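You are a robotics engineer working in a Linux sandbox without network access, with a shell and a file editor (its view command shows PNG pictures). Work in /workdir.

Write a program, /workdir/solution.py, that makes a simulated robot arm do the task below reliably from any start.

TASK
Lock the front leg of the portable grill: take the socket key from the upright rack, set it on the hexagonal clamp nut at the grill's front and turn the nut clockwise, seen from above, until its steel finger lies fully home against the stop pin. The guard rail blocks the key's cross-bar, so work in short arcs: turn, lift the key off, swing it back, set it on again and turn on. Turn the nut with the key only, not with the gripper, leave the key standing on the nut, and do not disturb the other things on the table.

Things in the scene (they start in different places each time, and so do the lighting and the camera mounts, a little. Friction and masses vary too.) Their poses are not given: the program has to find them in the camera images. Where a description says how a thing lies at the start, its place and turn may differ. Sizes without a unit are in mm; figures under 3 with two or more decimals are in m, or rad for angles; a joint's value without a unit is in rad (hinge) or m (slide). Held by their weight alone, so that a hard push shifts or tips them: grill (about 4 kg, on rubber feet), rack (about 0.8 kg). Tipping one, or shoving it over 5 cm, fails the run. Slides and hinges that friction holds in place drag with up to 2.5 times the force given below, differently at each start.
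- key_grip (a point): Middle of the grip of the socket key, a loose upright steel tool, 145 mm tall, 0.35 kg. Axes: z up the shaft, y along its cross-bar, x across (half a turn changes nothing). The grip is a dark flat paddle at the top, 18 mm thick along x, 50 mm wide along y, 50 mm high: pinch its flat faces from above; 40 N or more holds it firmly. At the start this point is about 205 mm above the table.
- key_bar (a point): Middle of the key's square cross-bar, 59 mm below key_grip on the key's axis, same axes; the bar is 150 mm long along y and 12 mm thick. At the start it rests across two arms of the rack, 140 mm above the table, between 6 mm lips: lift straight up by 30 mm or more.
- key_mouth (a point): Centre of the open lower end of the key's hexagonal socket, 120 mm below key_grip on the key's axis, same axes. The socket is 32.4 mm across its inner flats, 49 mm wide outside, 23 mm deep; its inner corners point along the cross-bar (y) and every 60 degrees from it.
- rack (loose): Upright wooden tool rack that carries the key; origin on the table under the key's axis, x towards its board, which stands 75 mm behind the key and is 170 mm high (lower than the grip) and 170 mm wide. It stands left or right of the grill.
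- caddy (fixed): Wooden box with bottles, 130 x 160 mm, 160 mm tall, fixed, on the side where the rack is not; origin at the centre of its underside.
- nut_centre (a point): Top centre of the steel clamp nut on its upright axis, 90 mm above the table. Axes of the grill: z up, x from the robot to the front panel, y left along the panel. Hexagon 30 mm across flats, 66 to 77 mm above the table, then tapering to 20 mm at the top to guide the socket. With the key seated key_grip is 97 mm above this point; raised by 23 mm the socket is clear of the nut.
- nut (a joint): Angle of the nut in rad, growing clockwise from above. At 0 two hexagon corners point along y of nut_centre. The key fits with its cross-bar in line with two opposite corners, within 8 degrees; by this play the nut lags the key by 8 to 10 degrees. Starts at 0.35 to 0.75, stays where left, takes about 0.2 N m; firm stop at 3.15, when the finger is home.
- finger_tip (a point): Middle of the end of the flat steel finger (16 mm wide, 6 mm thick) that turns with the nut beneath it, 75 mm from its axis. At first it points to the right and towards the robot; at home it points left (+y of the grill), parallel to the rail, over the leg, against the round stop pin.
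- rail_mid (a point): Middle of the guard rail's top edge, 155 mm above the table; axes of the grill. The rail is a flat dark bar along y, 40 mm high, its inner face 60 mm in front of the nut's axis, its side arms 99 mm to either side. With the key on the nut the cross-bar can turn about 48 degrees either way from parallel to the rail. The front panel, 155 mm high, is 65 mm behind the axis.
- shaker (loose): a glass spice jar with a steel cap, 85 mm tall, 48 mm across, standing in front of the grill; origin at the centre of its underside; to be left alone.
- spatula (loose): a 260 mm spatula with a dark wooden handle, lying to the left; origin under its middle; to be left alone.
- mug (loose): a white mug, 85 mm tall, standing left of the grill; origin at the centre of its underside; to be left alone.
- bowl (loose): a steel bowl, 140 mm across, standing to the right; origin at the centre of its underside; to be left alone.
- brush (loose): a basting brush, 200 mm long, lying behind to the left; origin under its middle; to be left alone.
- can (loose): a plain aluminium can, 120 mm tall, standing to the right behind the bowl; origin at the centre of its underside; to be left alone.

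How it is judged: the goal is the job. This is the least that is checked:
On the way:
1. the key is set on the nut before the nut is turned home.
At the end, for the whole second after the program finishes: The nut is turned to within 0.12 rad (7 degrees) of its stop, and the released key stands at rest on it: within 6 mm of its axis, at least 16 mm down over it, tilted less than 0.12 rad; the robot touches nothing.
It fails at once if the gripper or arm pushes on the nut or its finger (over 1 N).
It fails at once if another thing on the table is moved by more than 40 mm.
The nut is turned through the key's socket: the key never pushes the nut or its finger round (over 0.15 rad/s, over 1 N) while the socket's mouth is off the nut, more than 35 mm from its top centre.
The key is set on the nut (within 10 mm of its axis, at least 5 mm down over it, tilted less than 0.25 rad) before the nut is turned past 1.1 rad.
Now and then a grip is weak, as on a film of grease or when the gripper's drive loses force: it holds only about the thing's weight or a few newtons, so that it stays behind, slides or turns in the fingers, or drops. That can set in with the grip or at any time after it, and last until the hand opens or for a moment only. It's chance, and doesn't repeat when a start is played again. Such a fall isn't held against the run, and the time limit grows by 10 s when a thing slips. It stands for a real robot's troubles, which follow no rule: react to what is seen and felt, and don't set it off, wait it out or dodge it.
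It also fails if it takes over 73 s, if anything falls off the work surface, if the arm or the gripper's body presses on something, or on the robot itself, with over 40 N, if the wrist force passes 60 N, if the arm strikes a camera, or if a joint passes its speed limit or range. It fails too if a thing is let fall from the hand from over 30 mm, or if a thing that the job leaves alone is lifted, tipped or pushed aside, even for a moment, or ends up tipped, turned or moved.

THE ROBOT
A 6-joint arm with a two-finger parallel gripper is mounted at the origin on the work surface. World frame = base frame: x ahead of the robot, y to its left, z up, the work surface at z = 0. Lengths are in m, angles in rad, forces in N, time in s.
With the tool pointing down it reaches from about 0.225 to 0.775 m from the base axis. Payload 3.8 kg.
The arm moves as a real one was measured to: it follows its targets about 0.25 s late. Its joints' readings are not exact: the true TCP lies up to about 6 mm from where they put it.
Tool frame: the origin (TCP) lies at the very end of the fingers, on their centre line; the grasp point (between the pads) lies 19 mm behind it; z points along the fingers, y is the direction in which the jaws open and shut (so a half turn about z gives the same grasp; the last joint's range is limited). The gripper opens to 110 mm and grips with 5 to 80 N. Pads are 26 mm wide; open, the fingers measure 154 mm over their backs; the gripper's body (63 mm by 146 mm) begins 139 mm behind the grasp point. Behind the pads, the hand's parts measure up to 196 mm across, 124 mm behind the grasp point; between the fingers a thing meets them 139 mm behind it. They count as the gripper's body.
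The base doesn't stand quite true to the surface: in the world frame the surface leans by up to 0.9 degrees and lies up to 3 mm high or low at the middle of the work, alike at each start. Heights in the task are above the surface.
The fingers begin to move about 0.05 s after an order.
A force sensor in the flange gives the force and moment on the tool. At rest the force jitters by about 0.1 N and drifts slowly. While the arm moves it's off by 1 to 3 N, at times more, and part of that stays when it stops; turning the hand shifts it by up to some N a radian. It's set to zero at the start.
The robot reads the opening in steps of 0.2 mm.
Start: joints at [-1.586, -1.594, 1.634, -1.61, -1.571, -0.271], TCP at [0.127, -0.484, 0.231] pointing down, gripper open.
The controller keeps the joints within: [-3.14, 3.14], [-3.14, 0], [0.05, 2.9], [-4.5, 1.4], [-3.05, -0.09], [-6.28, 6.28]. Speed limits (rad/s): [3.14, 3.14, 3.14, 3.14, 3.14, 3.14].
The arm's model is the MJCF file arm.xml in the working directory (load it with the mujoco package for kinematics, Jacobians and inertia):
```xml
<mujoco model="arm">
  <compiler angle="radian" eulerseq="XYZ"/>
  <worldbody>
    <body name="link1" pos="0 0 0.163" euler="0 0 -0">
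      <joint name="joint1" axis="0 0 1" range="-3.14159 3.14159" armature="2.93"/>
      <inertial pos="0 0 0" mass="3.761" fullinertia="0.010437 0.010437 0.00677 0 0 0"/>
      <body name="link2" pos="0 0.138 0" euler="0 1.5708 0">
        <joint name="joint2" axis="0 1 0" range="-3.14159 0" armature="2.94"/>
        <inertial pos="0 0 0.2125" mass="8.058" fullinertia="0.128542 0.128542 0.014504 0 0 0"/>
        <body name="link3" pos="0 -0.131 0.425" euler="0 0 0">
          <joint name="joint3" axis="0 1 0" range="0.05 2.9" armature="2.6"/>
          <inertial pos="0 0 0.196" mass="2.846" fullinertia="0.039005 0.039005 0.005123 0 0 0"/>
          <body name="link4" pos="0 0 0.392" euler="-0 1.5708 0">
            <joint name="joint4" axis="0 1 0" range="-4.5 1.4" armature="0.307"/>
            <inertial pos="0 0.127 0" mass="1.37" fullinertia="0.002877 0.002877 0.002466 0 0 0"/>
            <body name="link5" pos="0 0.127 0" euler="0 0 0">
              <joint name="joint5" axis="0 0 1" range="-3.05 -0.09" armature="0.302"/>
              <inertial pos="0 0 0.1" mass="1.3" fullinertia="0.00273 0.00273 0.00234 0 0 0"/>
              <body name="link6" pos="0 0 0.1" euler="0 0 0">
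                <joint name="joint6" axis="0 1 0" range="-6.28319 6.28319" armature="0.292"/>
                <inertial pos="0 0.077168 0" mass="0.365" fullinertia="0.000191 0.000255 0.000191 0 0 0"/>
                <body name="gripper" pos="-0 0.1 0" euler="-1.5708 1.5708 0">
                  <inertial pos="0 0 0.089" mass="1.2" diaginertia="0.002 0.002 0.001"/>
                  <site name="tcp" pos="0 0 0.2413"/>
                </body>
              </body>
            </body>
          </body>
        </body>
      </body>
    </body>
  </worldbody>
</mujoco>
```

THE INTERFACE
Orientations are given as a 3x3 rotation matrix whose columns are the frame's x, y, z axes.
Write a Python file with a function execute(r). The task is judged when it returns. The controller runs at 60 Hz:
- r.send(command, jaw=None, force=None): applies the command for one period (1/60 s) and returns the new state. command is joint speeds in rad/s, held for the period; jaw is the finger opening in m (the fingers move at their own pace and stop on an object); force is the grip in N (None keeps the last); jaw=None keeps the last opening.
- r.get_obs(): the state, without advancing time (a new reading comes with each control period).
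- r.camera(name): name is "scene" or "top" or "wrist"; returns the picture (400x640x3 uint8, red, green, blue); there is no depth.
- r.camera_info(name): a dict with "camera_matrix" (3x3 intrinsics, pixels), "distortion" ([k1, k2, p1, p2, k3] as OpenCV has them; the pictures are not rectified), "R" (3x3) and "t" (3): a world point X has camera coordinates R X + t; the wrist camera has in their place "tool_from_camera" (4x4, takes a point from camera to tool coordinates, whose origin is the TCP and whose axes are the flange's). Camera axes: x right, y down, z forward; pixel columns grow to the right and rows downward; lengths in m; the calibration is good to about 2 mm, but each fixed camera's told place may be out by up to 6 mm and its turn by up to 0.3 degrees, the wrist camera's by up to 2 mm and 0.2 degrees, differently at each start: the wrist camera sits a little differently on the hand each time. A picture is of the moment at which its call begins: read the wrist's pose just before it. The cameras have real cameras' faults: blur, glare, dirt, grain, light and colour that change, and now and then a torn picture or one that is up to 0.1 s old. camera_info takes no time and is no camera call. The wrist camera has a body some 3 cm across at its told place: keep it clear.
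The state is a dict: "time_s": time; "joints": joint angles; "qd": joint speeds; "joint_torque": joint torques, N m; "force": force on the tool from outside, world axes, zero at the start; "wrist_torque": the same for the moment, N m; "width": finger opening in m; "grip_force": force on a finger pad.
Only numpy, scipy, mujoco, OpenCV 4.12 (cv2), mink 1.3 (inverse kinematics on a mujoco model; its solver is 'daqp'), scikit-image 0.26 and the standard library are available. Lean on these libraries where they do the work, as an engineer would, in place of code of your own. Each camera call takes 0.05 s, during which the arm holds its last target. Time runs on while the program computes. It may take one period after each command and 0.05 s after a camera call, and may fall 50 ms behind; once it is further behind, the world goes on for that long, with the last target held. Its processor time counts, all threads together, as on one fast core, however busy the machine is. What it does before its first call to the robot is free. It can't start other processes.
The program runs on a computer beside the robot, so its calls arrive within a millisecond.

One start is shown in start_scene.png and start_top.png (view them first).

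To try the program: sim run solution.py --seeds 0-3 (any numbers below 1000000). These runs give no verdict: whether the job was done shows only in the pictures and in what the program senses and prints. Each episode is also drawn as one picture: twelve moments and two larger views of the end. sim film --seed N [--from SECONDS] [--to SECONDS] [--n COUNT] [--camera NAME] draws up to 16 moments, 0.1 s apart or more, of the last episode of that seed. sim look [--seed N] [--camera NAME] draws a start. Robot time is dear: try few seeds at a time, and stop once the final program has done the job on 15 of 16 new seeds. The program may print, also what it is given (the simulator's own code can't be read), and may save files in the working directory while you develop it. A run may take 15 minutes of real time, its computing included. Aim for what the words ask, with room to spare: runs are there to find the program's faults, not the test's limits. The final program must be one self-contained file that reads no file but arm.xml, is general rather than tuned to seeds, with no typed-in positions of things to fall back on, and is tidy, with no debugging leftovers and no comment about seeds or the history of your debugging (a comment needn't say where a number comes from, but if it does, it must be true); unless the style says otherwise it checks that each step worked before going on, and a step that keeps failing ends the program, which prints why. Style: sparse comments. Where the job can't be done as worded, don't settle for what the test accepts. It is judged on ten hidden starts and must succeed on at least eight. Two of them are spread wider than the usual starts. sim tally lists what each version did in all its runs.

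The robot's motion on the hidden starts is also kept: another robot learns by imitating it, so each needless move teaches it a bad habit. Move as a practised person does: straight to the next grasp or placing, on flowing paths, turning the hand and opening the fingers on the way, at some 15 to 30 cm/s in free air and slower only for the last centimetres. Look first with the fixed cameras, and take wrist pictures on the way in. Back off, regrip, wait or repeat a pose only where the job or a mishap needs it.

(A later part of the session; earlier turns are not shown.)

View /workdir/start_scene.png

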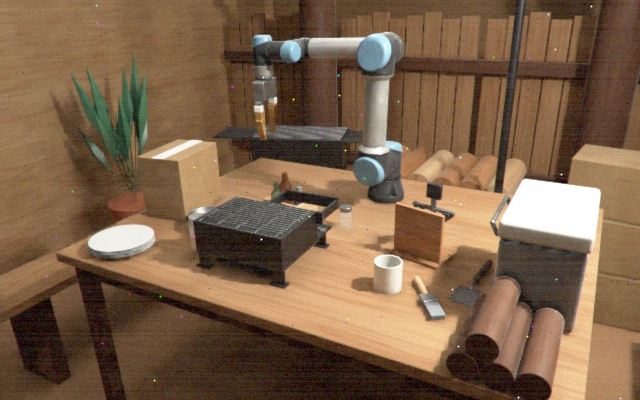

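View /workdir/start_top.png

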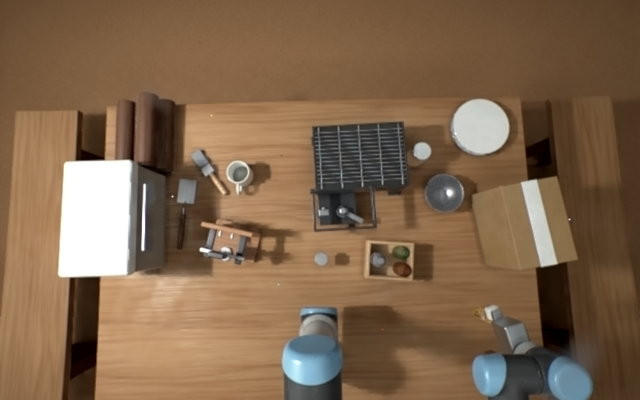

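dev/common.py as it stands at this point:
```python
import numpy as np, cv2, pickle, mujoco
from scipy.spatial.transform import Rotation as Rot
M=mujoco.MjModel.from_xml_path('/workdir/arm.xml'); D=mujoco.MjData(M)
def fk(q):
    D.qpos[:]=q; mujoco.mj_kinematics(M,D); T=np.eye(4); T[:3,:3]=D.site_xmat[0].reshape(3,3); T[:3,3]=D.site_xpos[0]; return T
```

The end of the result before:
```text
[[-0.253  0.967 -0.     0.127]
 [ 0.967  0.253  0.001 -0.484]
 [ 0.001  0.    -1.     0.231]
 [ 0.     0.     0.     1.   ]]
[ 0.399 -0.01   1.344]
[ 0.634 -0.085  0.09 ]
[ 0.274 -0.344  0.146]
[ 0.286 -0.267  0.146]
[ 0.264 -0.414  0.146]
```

```bash
cd /workdir; cat > dev/probe1.py <<'E'
import numpy as np, cv2, pickle, mujoco
from scipy.spatial.transform import Rotation as Rot
M=mujoco.MjModel.from_xml_path('arm.xml'); D=mujoco.MjData(M)
def fk(q):
    D.qpos[:]=q; mujoco.mj_kinematics(M,D); mujoco.mj_comPos(M,D); T=np.eye(4); T[:3,:3]=D.site_xmat[0].reshape(3,3); T[:3,3]=D.site_xpos[0]; return T
def Rd(y):
    c,s=np.cos(y),np.sin(y); return np.array([[-s,c,0],[c,s,0],[0,0,-1.]])
def ik(q,p,R):
    q=q.copy()
    for i in range(3):
        T=fk(q); J=np.zeros((6,6)); mujoco.mj_jacSite(M,D,J[:3],J[3:],0)
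        q+=np.linalg.solve(J,np.r_[p-T[:3,3],Rot.from_matrix(R@T[:3,:3].T).as_rotvec()])
    return q
def execute(r):
    o=r.get_obs(); S=dict(q=o['joints'].copy(),p=fk(o['joints'])[:3,3],y=0.256); log=[]; pics=[]
    def snap(n):
        o=r.get_obs(); pics.append((n,o,r.camera(n),r.camera_info(n)))
    def step(p,y,**k):
        q=ik(S['q'],p,Rd(y)); o=r.send((q-S['q'])*60,**k); S.update(q=q,p=p,y=y); log.append((q,o))
    def mv(p,y,T,w=0.6,**k):
        p0,y0=S['p'],S['y']; n=int(T*60)
        for i in range(1,n+1):
            s=i/n; s=s**3*(10-15*s+6*s*s); step(p0+(np.array(p)-p0)*s,y0+(y-y0)*s,**k)
        for i in range(int(w*60)): step(S['p'],S['y'],**k)
    snap('top');snap('scene')
    kx,ky,kw=0.274,-0.342,-0.148
    mv([kx,ky-.05,0.33],kw,1.5);snap('wrist')
    mv([kx,ky,0.28],kw,1,jaw=.06);snap('wrist')
    mv([kx,ky,0.24],kw,1);snap('wrist')
    mv([kx,ky,0.186],kw,1);snap('wrist')
    mv([kx,ky,0.186],kw,.3,jaw=0,force=50);snap('wrist')
    mv([kx,ky,0.32],kw,1);snap('wrist')
    mv([.58,-.085,0.32],0,2);snap('wrist');snap('top');snap('scene')
    mv([.634,-.085,0.27],0,1);snap('wrist')
    mv([.634,-.085,0.23],0.1,1);snap('wrist')
    mv([.634,-.085,0.205],0.1,1);snap('wrist');snap('top');snap('scene')
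    pickle.dump((log,pics),open('dev/p1.pkl','wb'))
    for n,o,_,_ in pics: print(n,o['time_s'],o['force'].round(2),o['wrist_torque'].round(3),o['width'],o['grip_force'])
E
sim run dev/probe1.py --seeds 0; python -c "
import pickle,cv2,numpy as np
log,pics=pickle.load(open('dev/p1.pkl','rb'))
w=[p[2][...,::-1] for p in pics if p[0]=='wrist']
cv2.imwrite('/tmp/a.png',np.vstack([np.hstack(w[i:i+2]) for i in range(0,10,2)]))"
```

View /tmp/a.png

```text
seed 0: ran (18.9 s)
  peaks (forces smoothed over 0.04 s; joint_speed as a share of its limit): {'wrist_N': 4.8, 'joint_speed': 0.28}
  printed:
    top 0.0 [0. 0. 0.] [-0.    -0.001  0.   ] 0.1104 0.0
    scene 0.05 [-0.04 -0.02 -0.01] [ 0.    -0.002  0.002] 0.1104 0.0
    wrist 2.2 [ 2.8  -0.78 -1.03] [-0.028 -0.118 -0.002] 0.1104 0.0
    wrist 3.85 [ 2.48 -1.12 -0.3 ] [-0.04  -0.083  0.007] 0.060000000000000005 0.0
    wrist 5.5 [ 2.51 -1.37 -0.15] [-0.046 -0.091  0.007] 0.060000000000000005 0.0
    wrist 7.15 [ 2.36 -0.68 -0.2 ] [-0.017 -0.083 -0.009] 0.060000000000000005 0.0
    wrist 8.1 [ 2.82 -0.73 -0.07] [-0.029  0.005  0.009] 0.01584 49.99962610831517
    wrist 9.75 [ 2.7  -1.81 -4.24] [-0.044 -0.117  0.008] 0.01584 49.99978035692095
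    wrist 12.4 [ 1.37 -0.3  -3.83] [ 0.011 -0.071  0.002] 0.01584 49.99969843723392
    top 12.45 [ 1.42 -0.44 -3.86] [ 0.023 -0.074  0.007] 0.01584 49.99979365408166
    scene 12.5 [ 1.78 -0.4  -3.76] [ 0.021 -0.073 -0.004] 0.01584 49.99980070488107
    wrist 14.15 [ 1.35  0.22 -3.56] [ 0.034 -0.074 -0.003] 0.01584 49.99975467827795
    wrist 15.8 [ 1.23 -0.19 -4.02] [ 0.022 -0.081 -0.001] 0.01584 49.999764469524166
    wrist 17.45 [ 1.06 -0.45 -3.39] [ 0.014 -0.059  0.004] 0.01584 49.9997164106199
    top 17.5 [ 0.98 -0.63 -3.53] [ 0.011 -0.056  0.008] 0.01584 49.99972623441096
    scene 17.55 [ 1.27 -0.5  -3.71] [ 0.015 -0.061  0.   ] 0.01584 49.99980154477669
seed 0 drawn, picture: /workdir/pics/film_2_0.png
1 run
```

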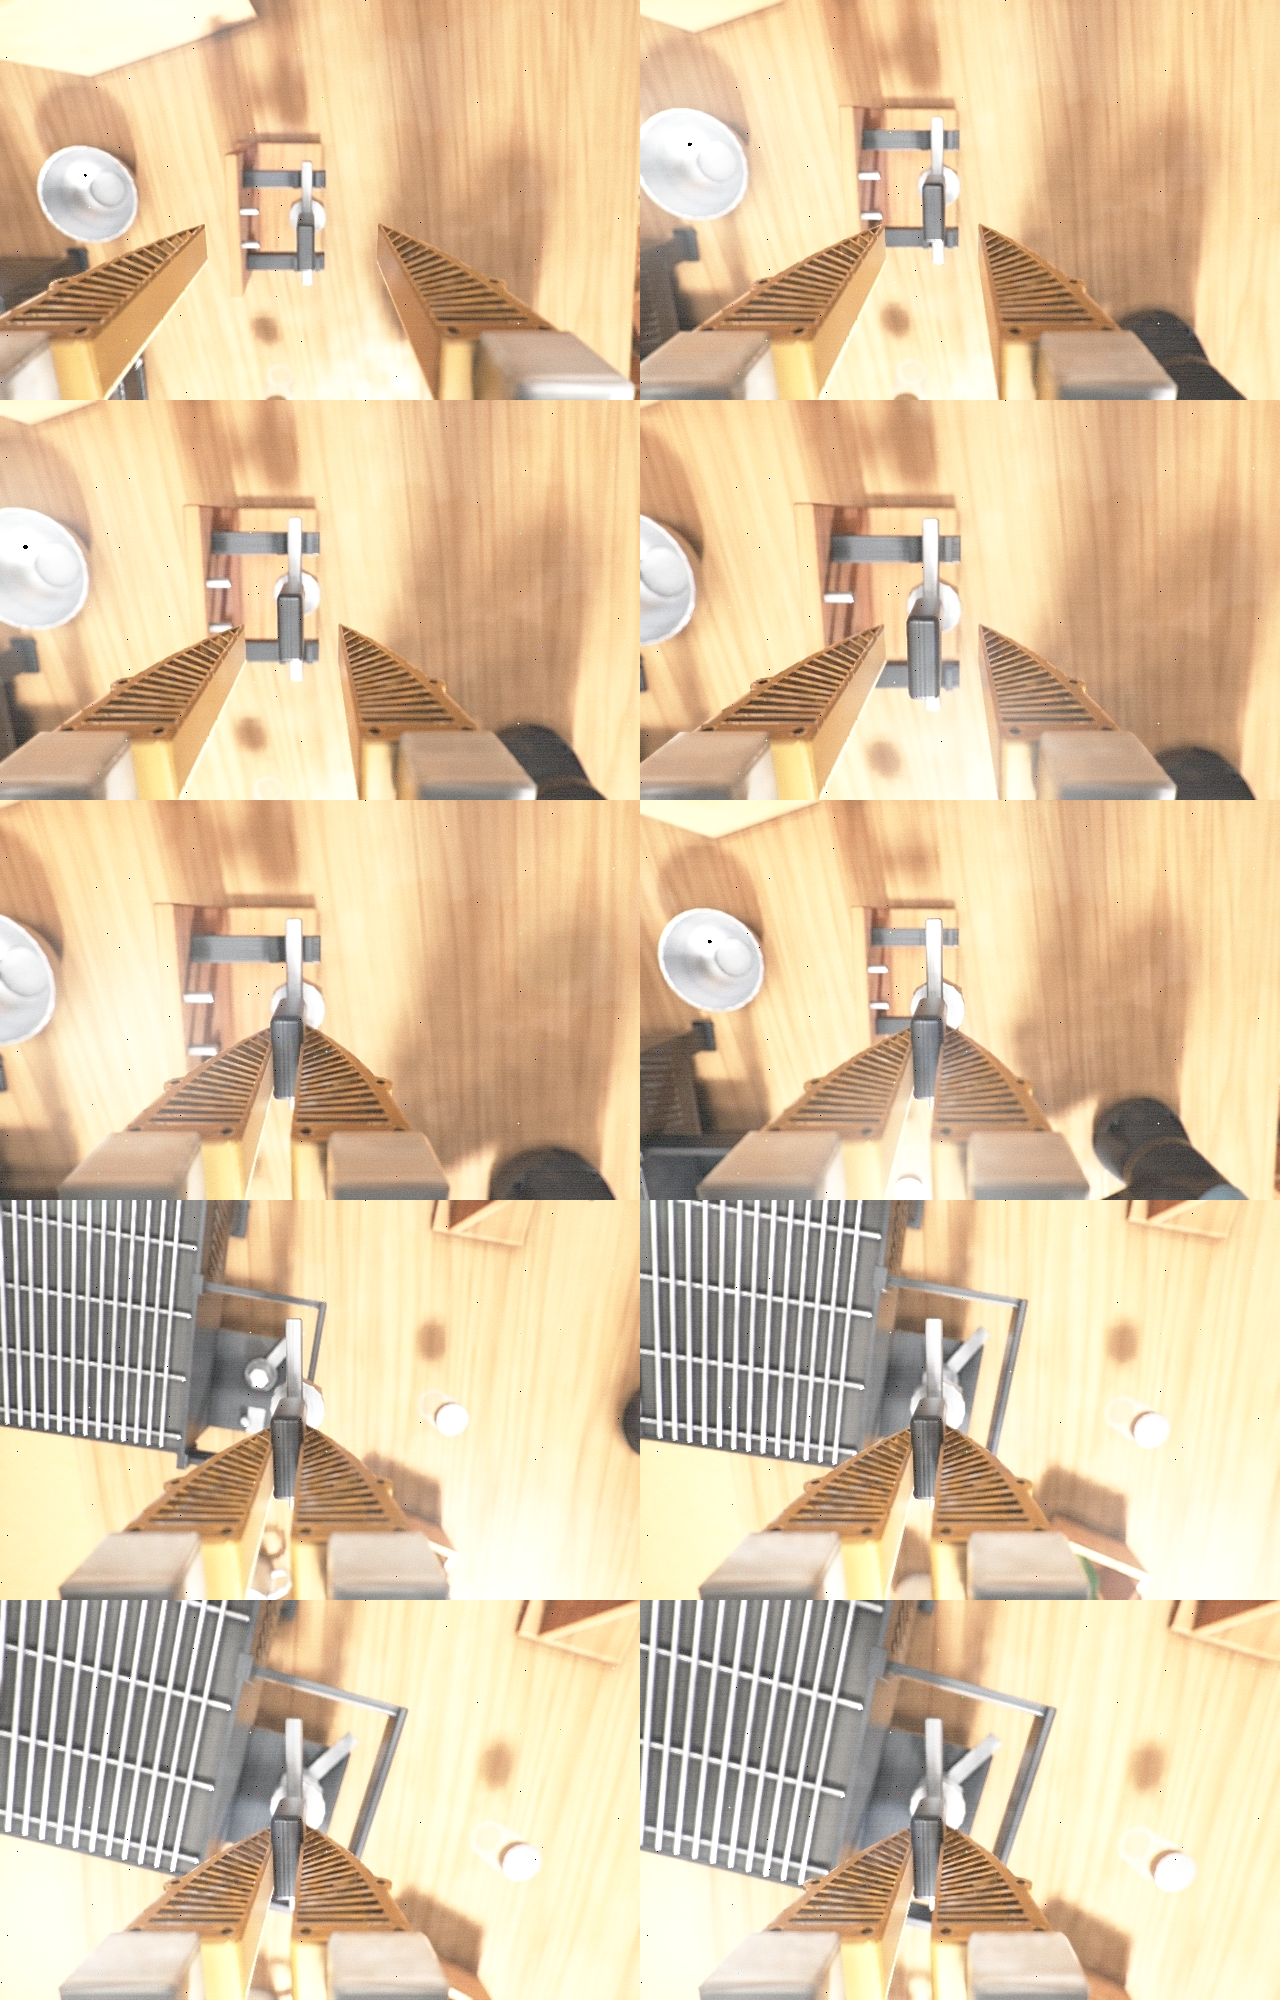

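```bash
cd /workdir; cat >> dev/common.py <<'E'
def campose(o,info):
    if 'R' in info:
        T=np.eye(4);T[:3,:3]=info['R'];T[:3,3]=info['t'];return T
    return np.linalg.inv(fk(o['joints'])@info['tool_from_camera'])
def proj(P,T,info):
    c=P@T[:3,:3].T+T[:3,3]
    return cv2.projectPoints(c.reshape(-1,3),np.zeros(3),np.zeros(3),np.array(info['camera_matrix']),np.array(info['distortion']))[0].reshape(P.shape[:-1]+(2,))
def ortho(pic,x,y,yaw,z,xr,yr,s=4000):
    n,o,im,info=pic
    X,Y=np.meshgrid(np.arange(xr[1],xr[0],-1/s),np.arange(yr[1],yr[0],-1/s),indexing='ij')
    c,sn=np.cos(yaw),np.sin(yaw)
    P=np.stack([x+c*X-sn*Y,y+sn*X+c*Y,0*X+z],-1)
    uv=proj(P,campose(o,info),info).astype(np.float32)
    out=cv2.remap(im[...,::-1],uv[...,0],uv[...,1],cv2.INTER_CUBIC)
    for a in np.arange(-.5,.5,.02):
        r=int((xr[1]-a)*s);cc=int((yr[1]-a)*s)
        cv2.line(out,(0,r),(12,r),(255,0,0));cv2.putText(out,'%d'%round(a*1000),(14,r+4),0,.4,(255,0,0))
        cv2.line(out,(cc,0),(cc,12),(255,0,0));cv2.putText(out,'%d'%round(a*1000),(cc-10,24),0,.35,(255,0,0))
        for b in np.arange(-.5,.5,.02): cv2.circle(out,(int((yr[1]-b)*s),r),1,(0,0,255),-1)
    return out
E
python -c "
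import sys; sys.path.insert(0,'dev')
from common import *
log,pics=pickle.load(open('dev/p1.pkl','rb'))
z=lambda i,a,b,c,d:cv2.resize(pics[i][2][a:b,c:d,::-1],None,fx=4,fy=4,interpolation=cv2.INTER_CUBIC)
cv2.imwrite('/tmp/a.png',np.vstack([np.hstack([z(3,90,290,170,370),z(5,110,310,170,370)]),np.hstack([z(8,70,270,160,360),z(12,100,300,220,420)])]))
q=np.array([l[0] for l in log]);j=np.array([l[1]['joints'] for l in log]);
for i in range(0,130,6):print(i,(fk(q[i])[:3,3]*1e3).round(1),(fk(j[i])[:3,3]*1e3).round(1),log[i][1]['force'].round(1))
print([ (round(l[1]['width'],4),round(l[1]['grip_force'],1)) for l in log[414:450]])
"
```

View /tmp/a.png

View /workdir/pics/film_2_0.png

```text
0 [ 126.5 -483.7  231.1] [ 126.5 -483.7  231.1] [ 0.2  0.  -0. ]
6 [ 127.1 -483.3  231.5] [ 126.5 -483.7  231.1] [-0.1  0.1 -0. ]
12 [ 130.1 -481.5  233.5] [ 126.7 -483.6  231.2] [-0.3 -0.4  0.2]
18 [ 136.4 -477.6  237.7] [ 127.7 -482.9  231.9] [-0.9 -0.5 -0.3]
24 [ 146.4 -471.3  244.4] [ 130.7 -481.1  233.8] [-0.6 -0.2 -1.2]
30 [ 159.9 -462.9  253.5] [ 136.4 -477.6  237.6] [-1.1 -0.2 -1. ]
36 [ 176.2 -452.8  264.4] [ 145.4 -472.2  243.6] [-1.2 -0.7 -1.1]
42 [ 194.1 -441.7  276.4] [ 157.5 -464.9  251.7] [-1.7 -0.4  0.2]
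48 [ 212.5 -430.3  288.7] [ 172.3 -456.1  261.5] [ 0.1 -1.1 -2. ]
54 [ 230.  -419.4  300.5] [ 188.9 -446.   272.6] [ 2.1 -0.2 -0.6]
60 [ 245.4 -409.8  310.8] [ 206.2 -435.5  284.2] [ 0.5  0.4 -0.5]
66 [ 257.9 -402.   319.2] [ 223.  -425.1  295.5] [ 3.4 -0.1 -1.3]
72 [ 266.7 -396.6  325.1] [ 238.2 -415.5  305.8] [ 0.9 -0.3 -1. ]
78 [ 271.8 -393.4  328.5] [ 251.  -407.3  314.4] [ 2.2 -0.4 -1.1]
84 [ 273.8 -392.1  329.8] [ 260.6 -401.   320.9] [3.4 0.2 0.1]
90 [ 274. -392.  330.] [ 267.  -396.8  325.3] [ 3.1 -0.4  0.3]
96 [ 274. -392.  330.] [ 270.6 -394.3  327.7] [ 3.2 -0.2 -0.4]
102 [ 274. -392.  330.] [ 272.4 -393.1  328.9] [ 3.2 -1.1 -0.8]
108 [ 274. -392.  330.] [ 273.3 -392.5  329.5] [ 3.4 -1.2 -0.4]
114 [ 274. -392.  330.] [ 273.7 -392.2  329.8] [ 3.1 -0.8 -0.5]
120 [ 274. -392.  330.] [ 273.9 -392.1  329.9] [ 2.9 -0.8 -0.8]
126 [ 274. -392.  330.] [ 274. -392.  330.] [ 2.8 -0.9 -0.8]
[(0.06, 0.0), (0.06, 0.0), (0.06, 0.0), (0.0583, 0.0), (0.0552, 0.0), (0.0509, 0.0), (0.0458, 0.0), (0.0401, 0.0), (0.0341, 0.0), (0.0276, 0.0), (0.0211, 2.4), (0.0163, 51.4), (0.0158, 50.3), (0.0158, 50.0), (0.0158, 50.0), (0.0158, 50.0), (0.0158, 50.0), (0.0158, 50.0), (0.0158, 50.0), (0.0158, 50.0), (0.0158, 50.0), (0.0158, 50.0), (0.0158, 50.1), (0.0158, 50.0), (0.0158, 50.0), (0.0158, 50.0), (0.0158, 50.0), (0.0158, 50.0), (0.0158, 50.0), (0.0158, 50.0), (0.0158, 50.0), (0.0158, 50.0), (0.0158, 50.0), (0.0158, 50.0), (0.0158, 50.0), (0.0158, 50.0)]
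```

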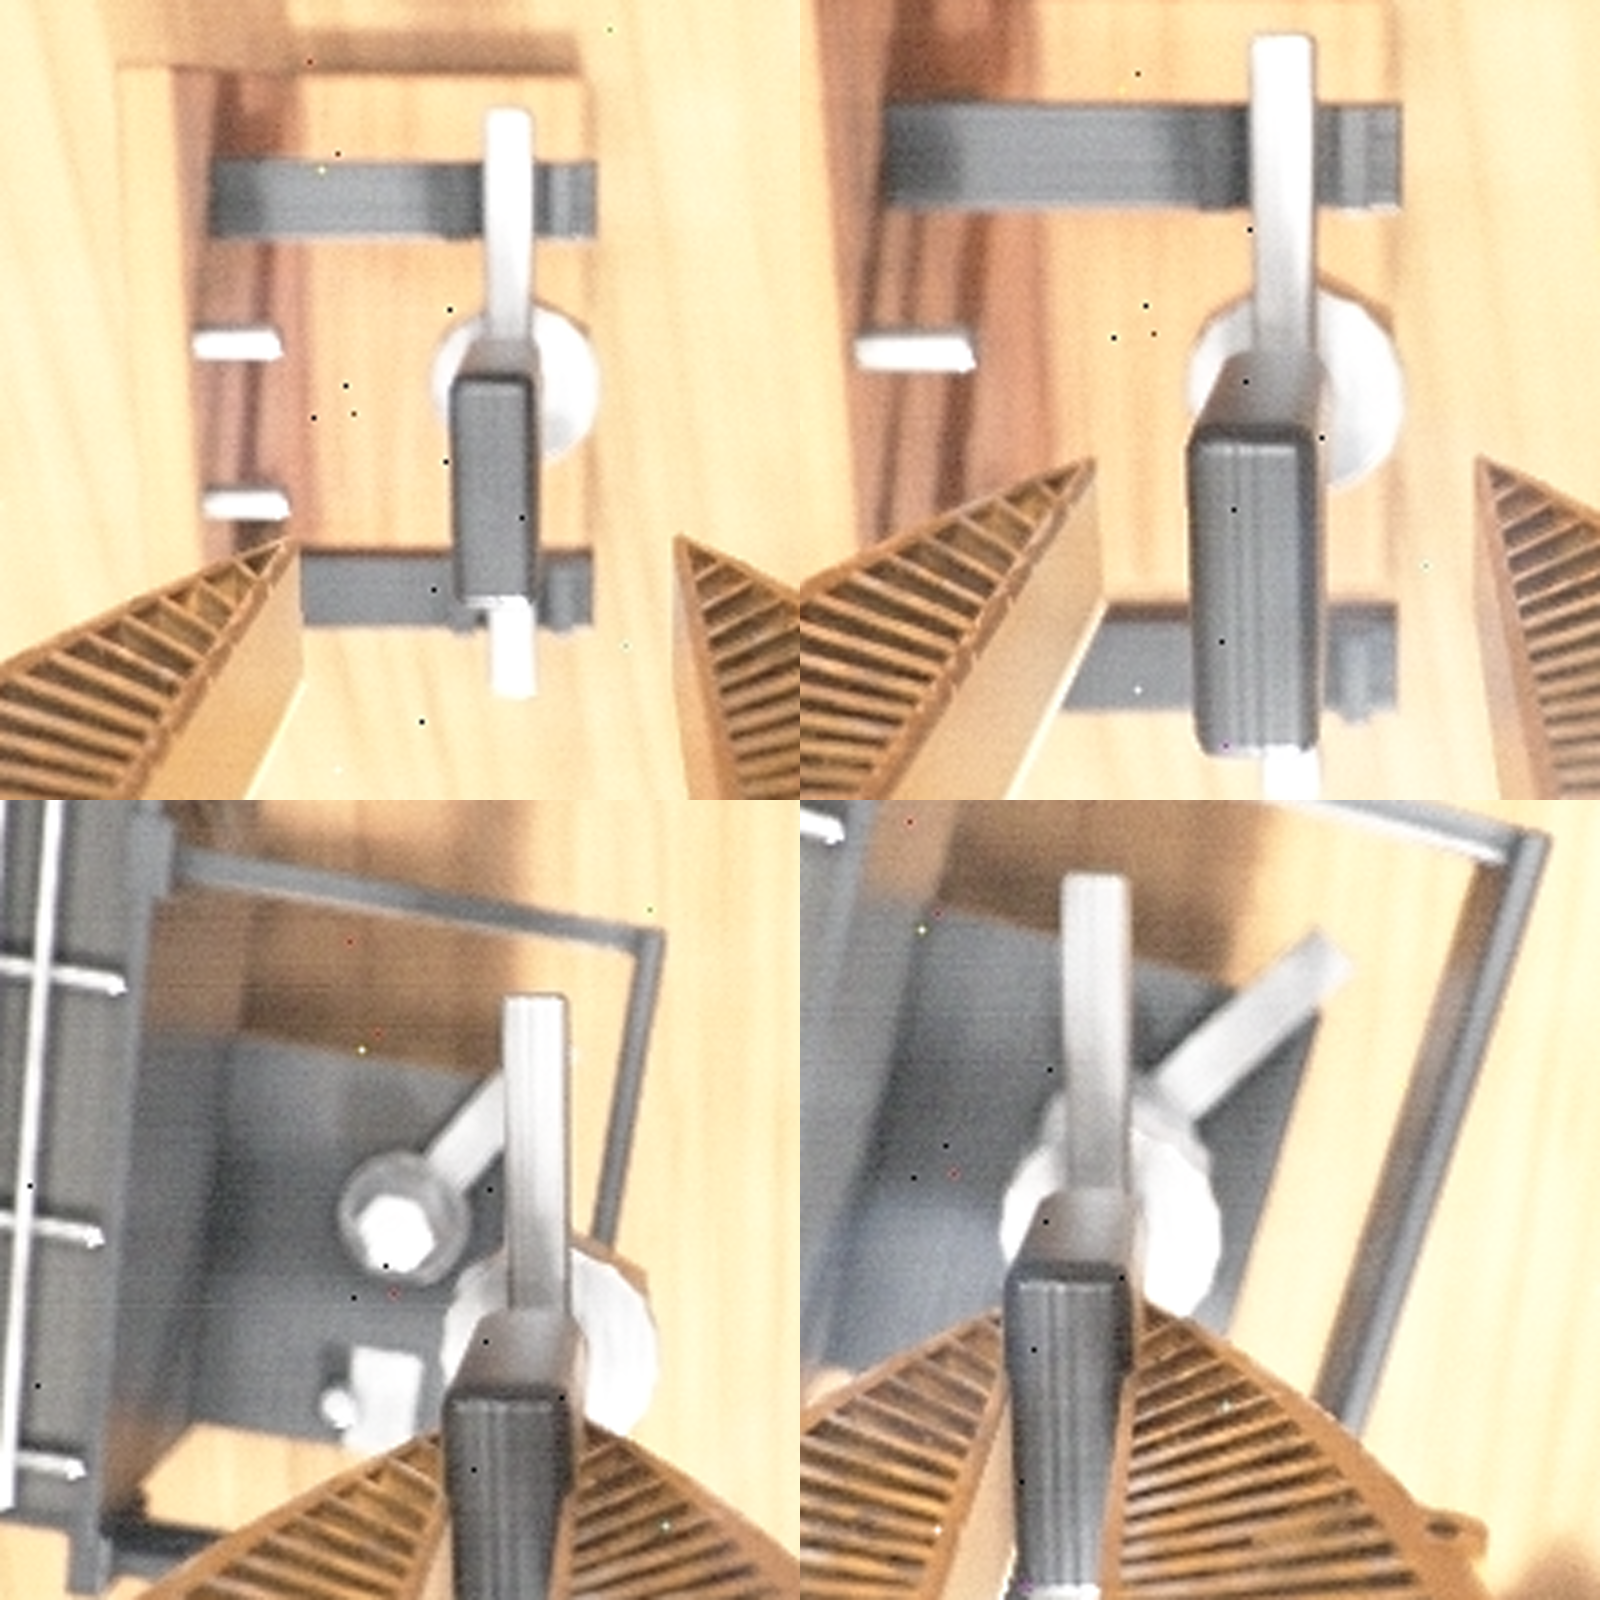

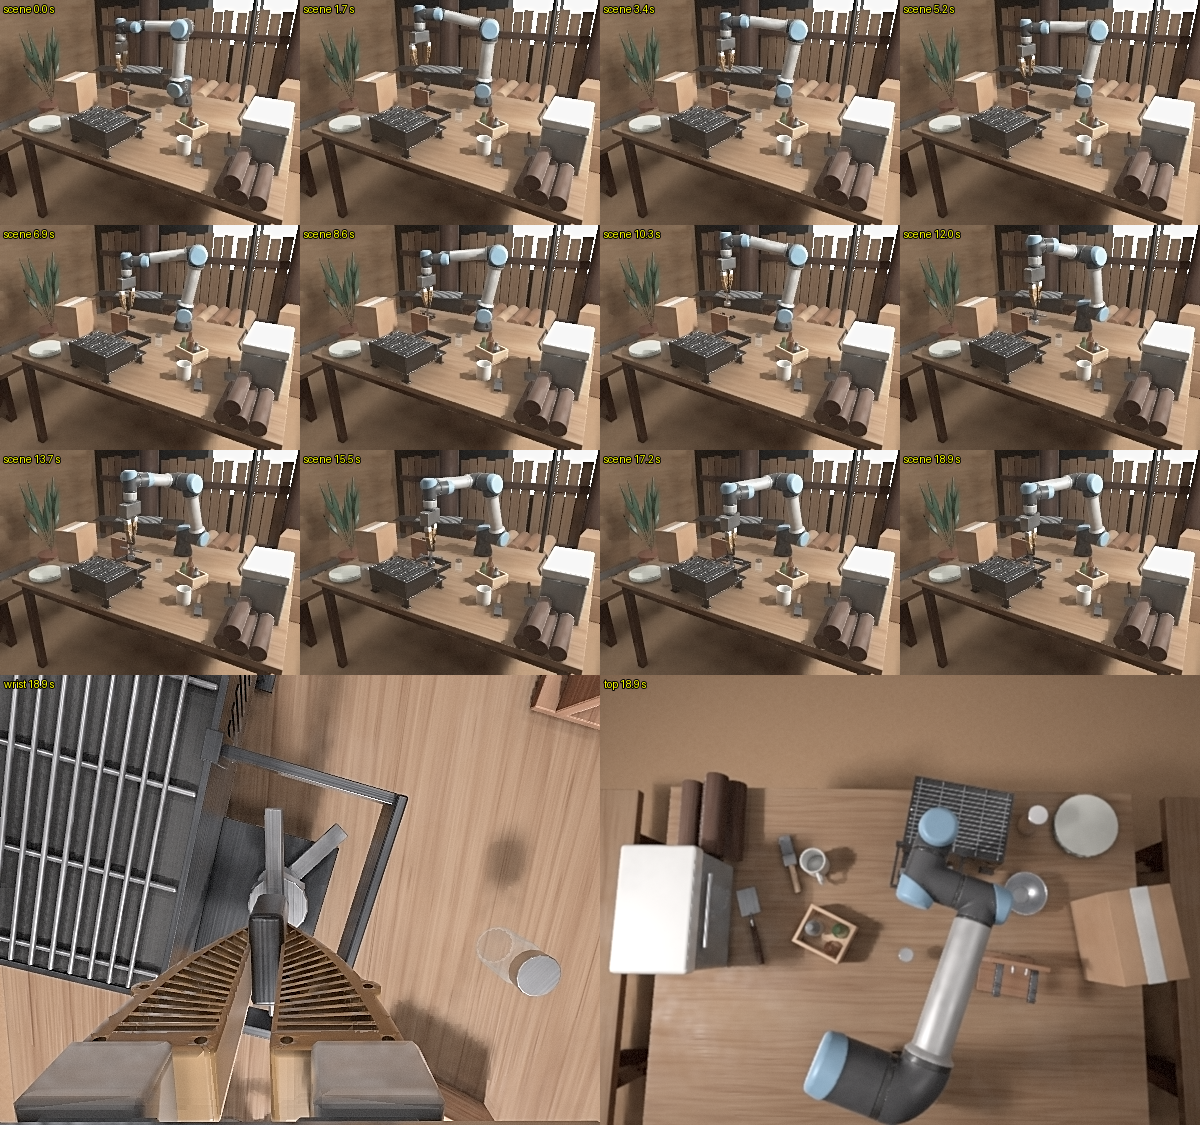

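```bash
cd /workdir; python -c "
import sys; sys.path.insert(0,'dev')
from common import *
log,pics=pickle.load(open('dev/p1.pkl','rb'))
print([(i,p[0]) for i,p in enumerate(pics)])
g=(.634,-.085,-.175)
cv2.imwrite('/tmp/a.png',np.hstack([ortho(pics[i],*g,.155,(-.09,.3),(-.2,.13),2500) for i in (8,12)]))
cv2.imwrite('/tmp/b.png',np.hstack([ortho(pics[0],*g,.155,(-.09,.3),(-.24,.13),2500),ortho(pics[0],.274,-.342,-.148,.14,(-.09,.3),(-.13,.13),2500)]))
cv2.imwrite('/tmp/c.png',np.vstack([np.hstack([ortho(pics[i],*g,.06,(-.08,.08),(-.1,.1),4000) for i in (8,13)]),np.hstack([ortho(pics[i],.274,-.342,-.148,.14,(-.05,.11),(-.1,.1),4000) for i in (2,4)])]))
"
```

View /tmp/a.png

View /tmp/b.png

View /tmp/c.png

```text
[(0, 'top'), (1, 'scene'), (2, 'wrist'), (3, 'wrist'), (4, 'wrist'), (5, 'wrist'), (6, 'wrist'), (7, 'wrist'), (8, 'wrist'), (9, 'top'), (10, 'scene'), (11, 'wrist'), (12, 'wrist'), (13, 'wrist'), (14, 'top'), (15, 'scene')]
```

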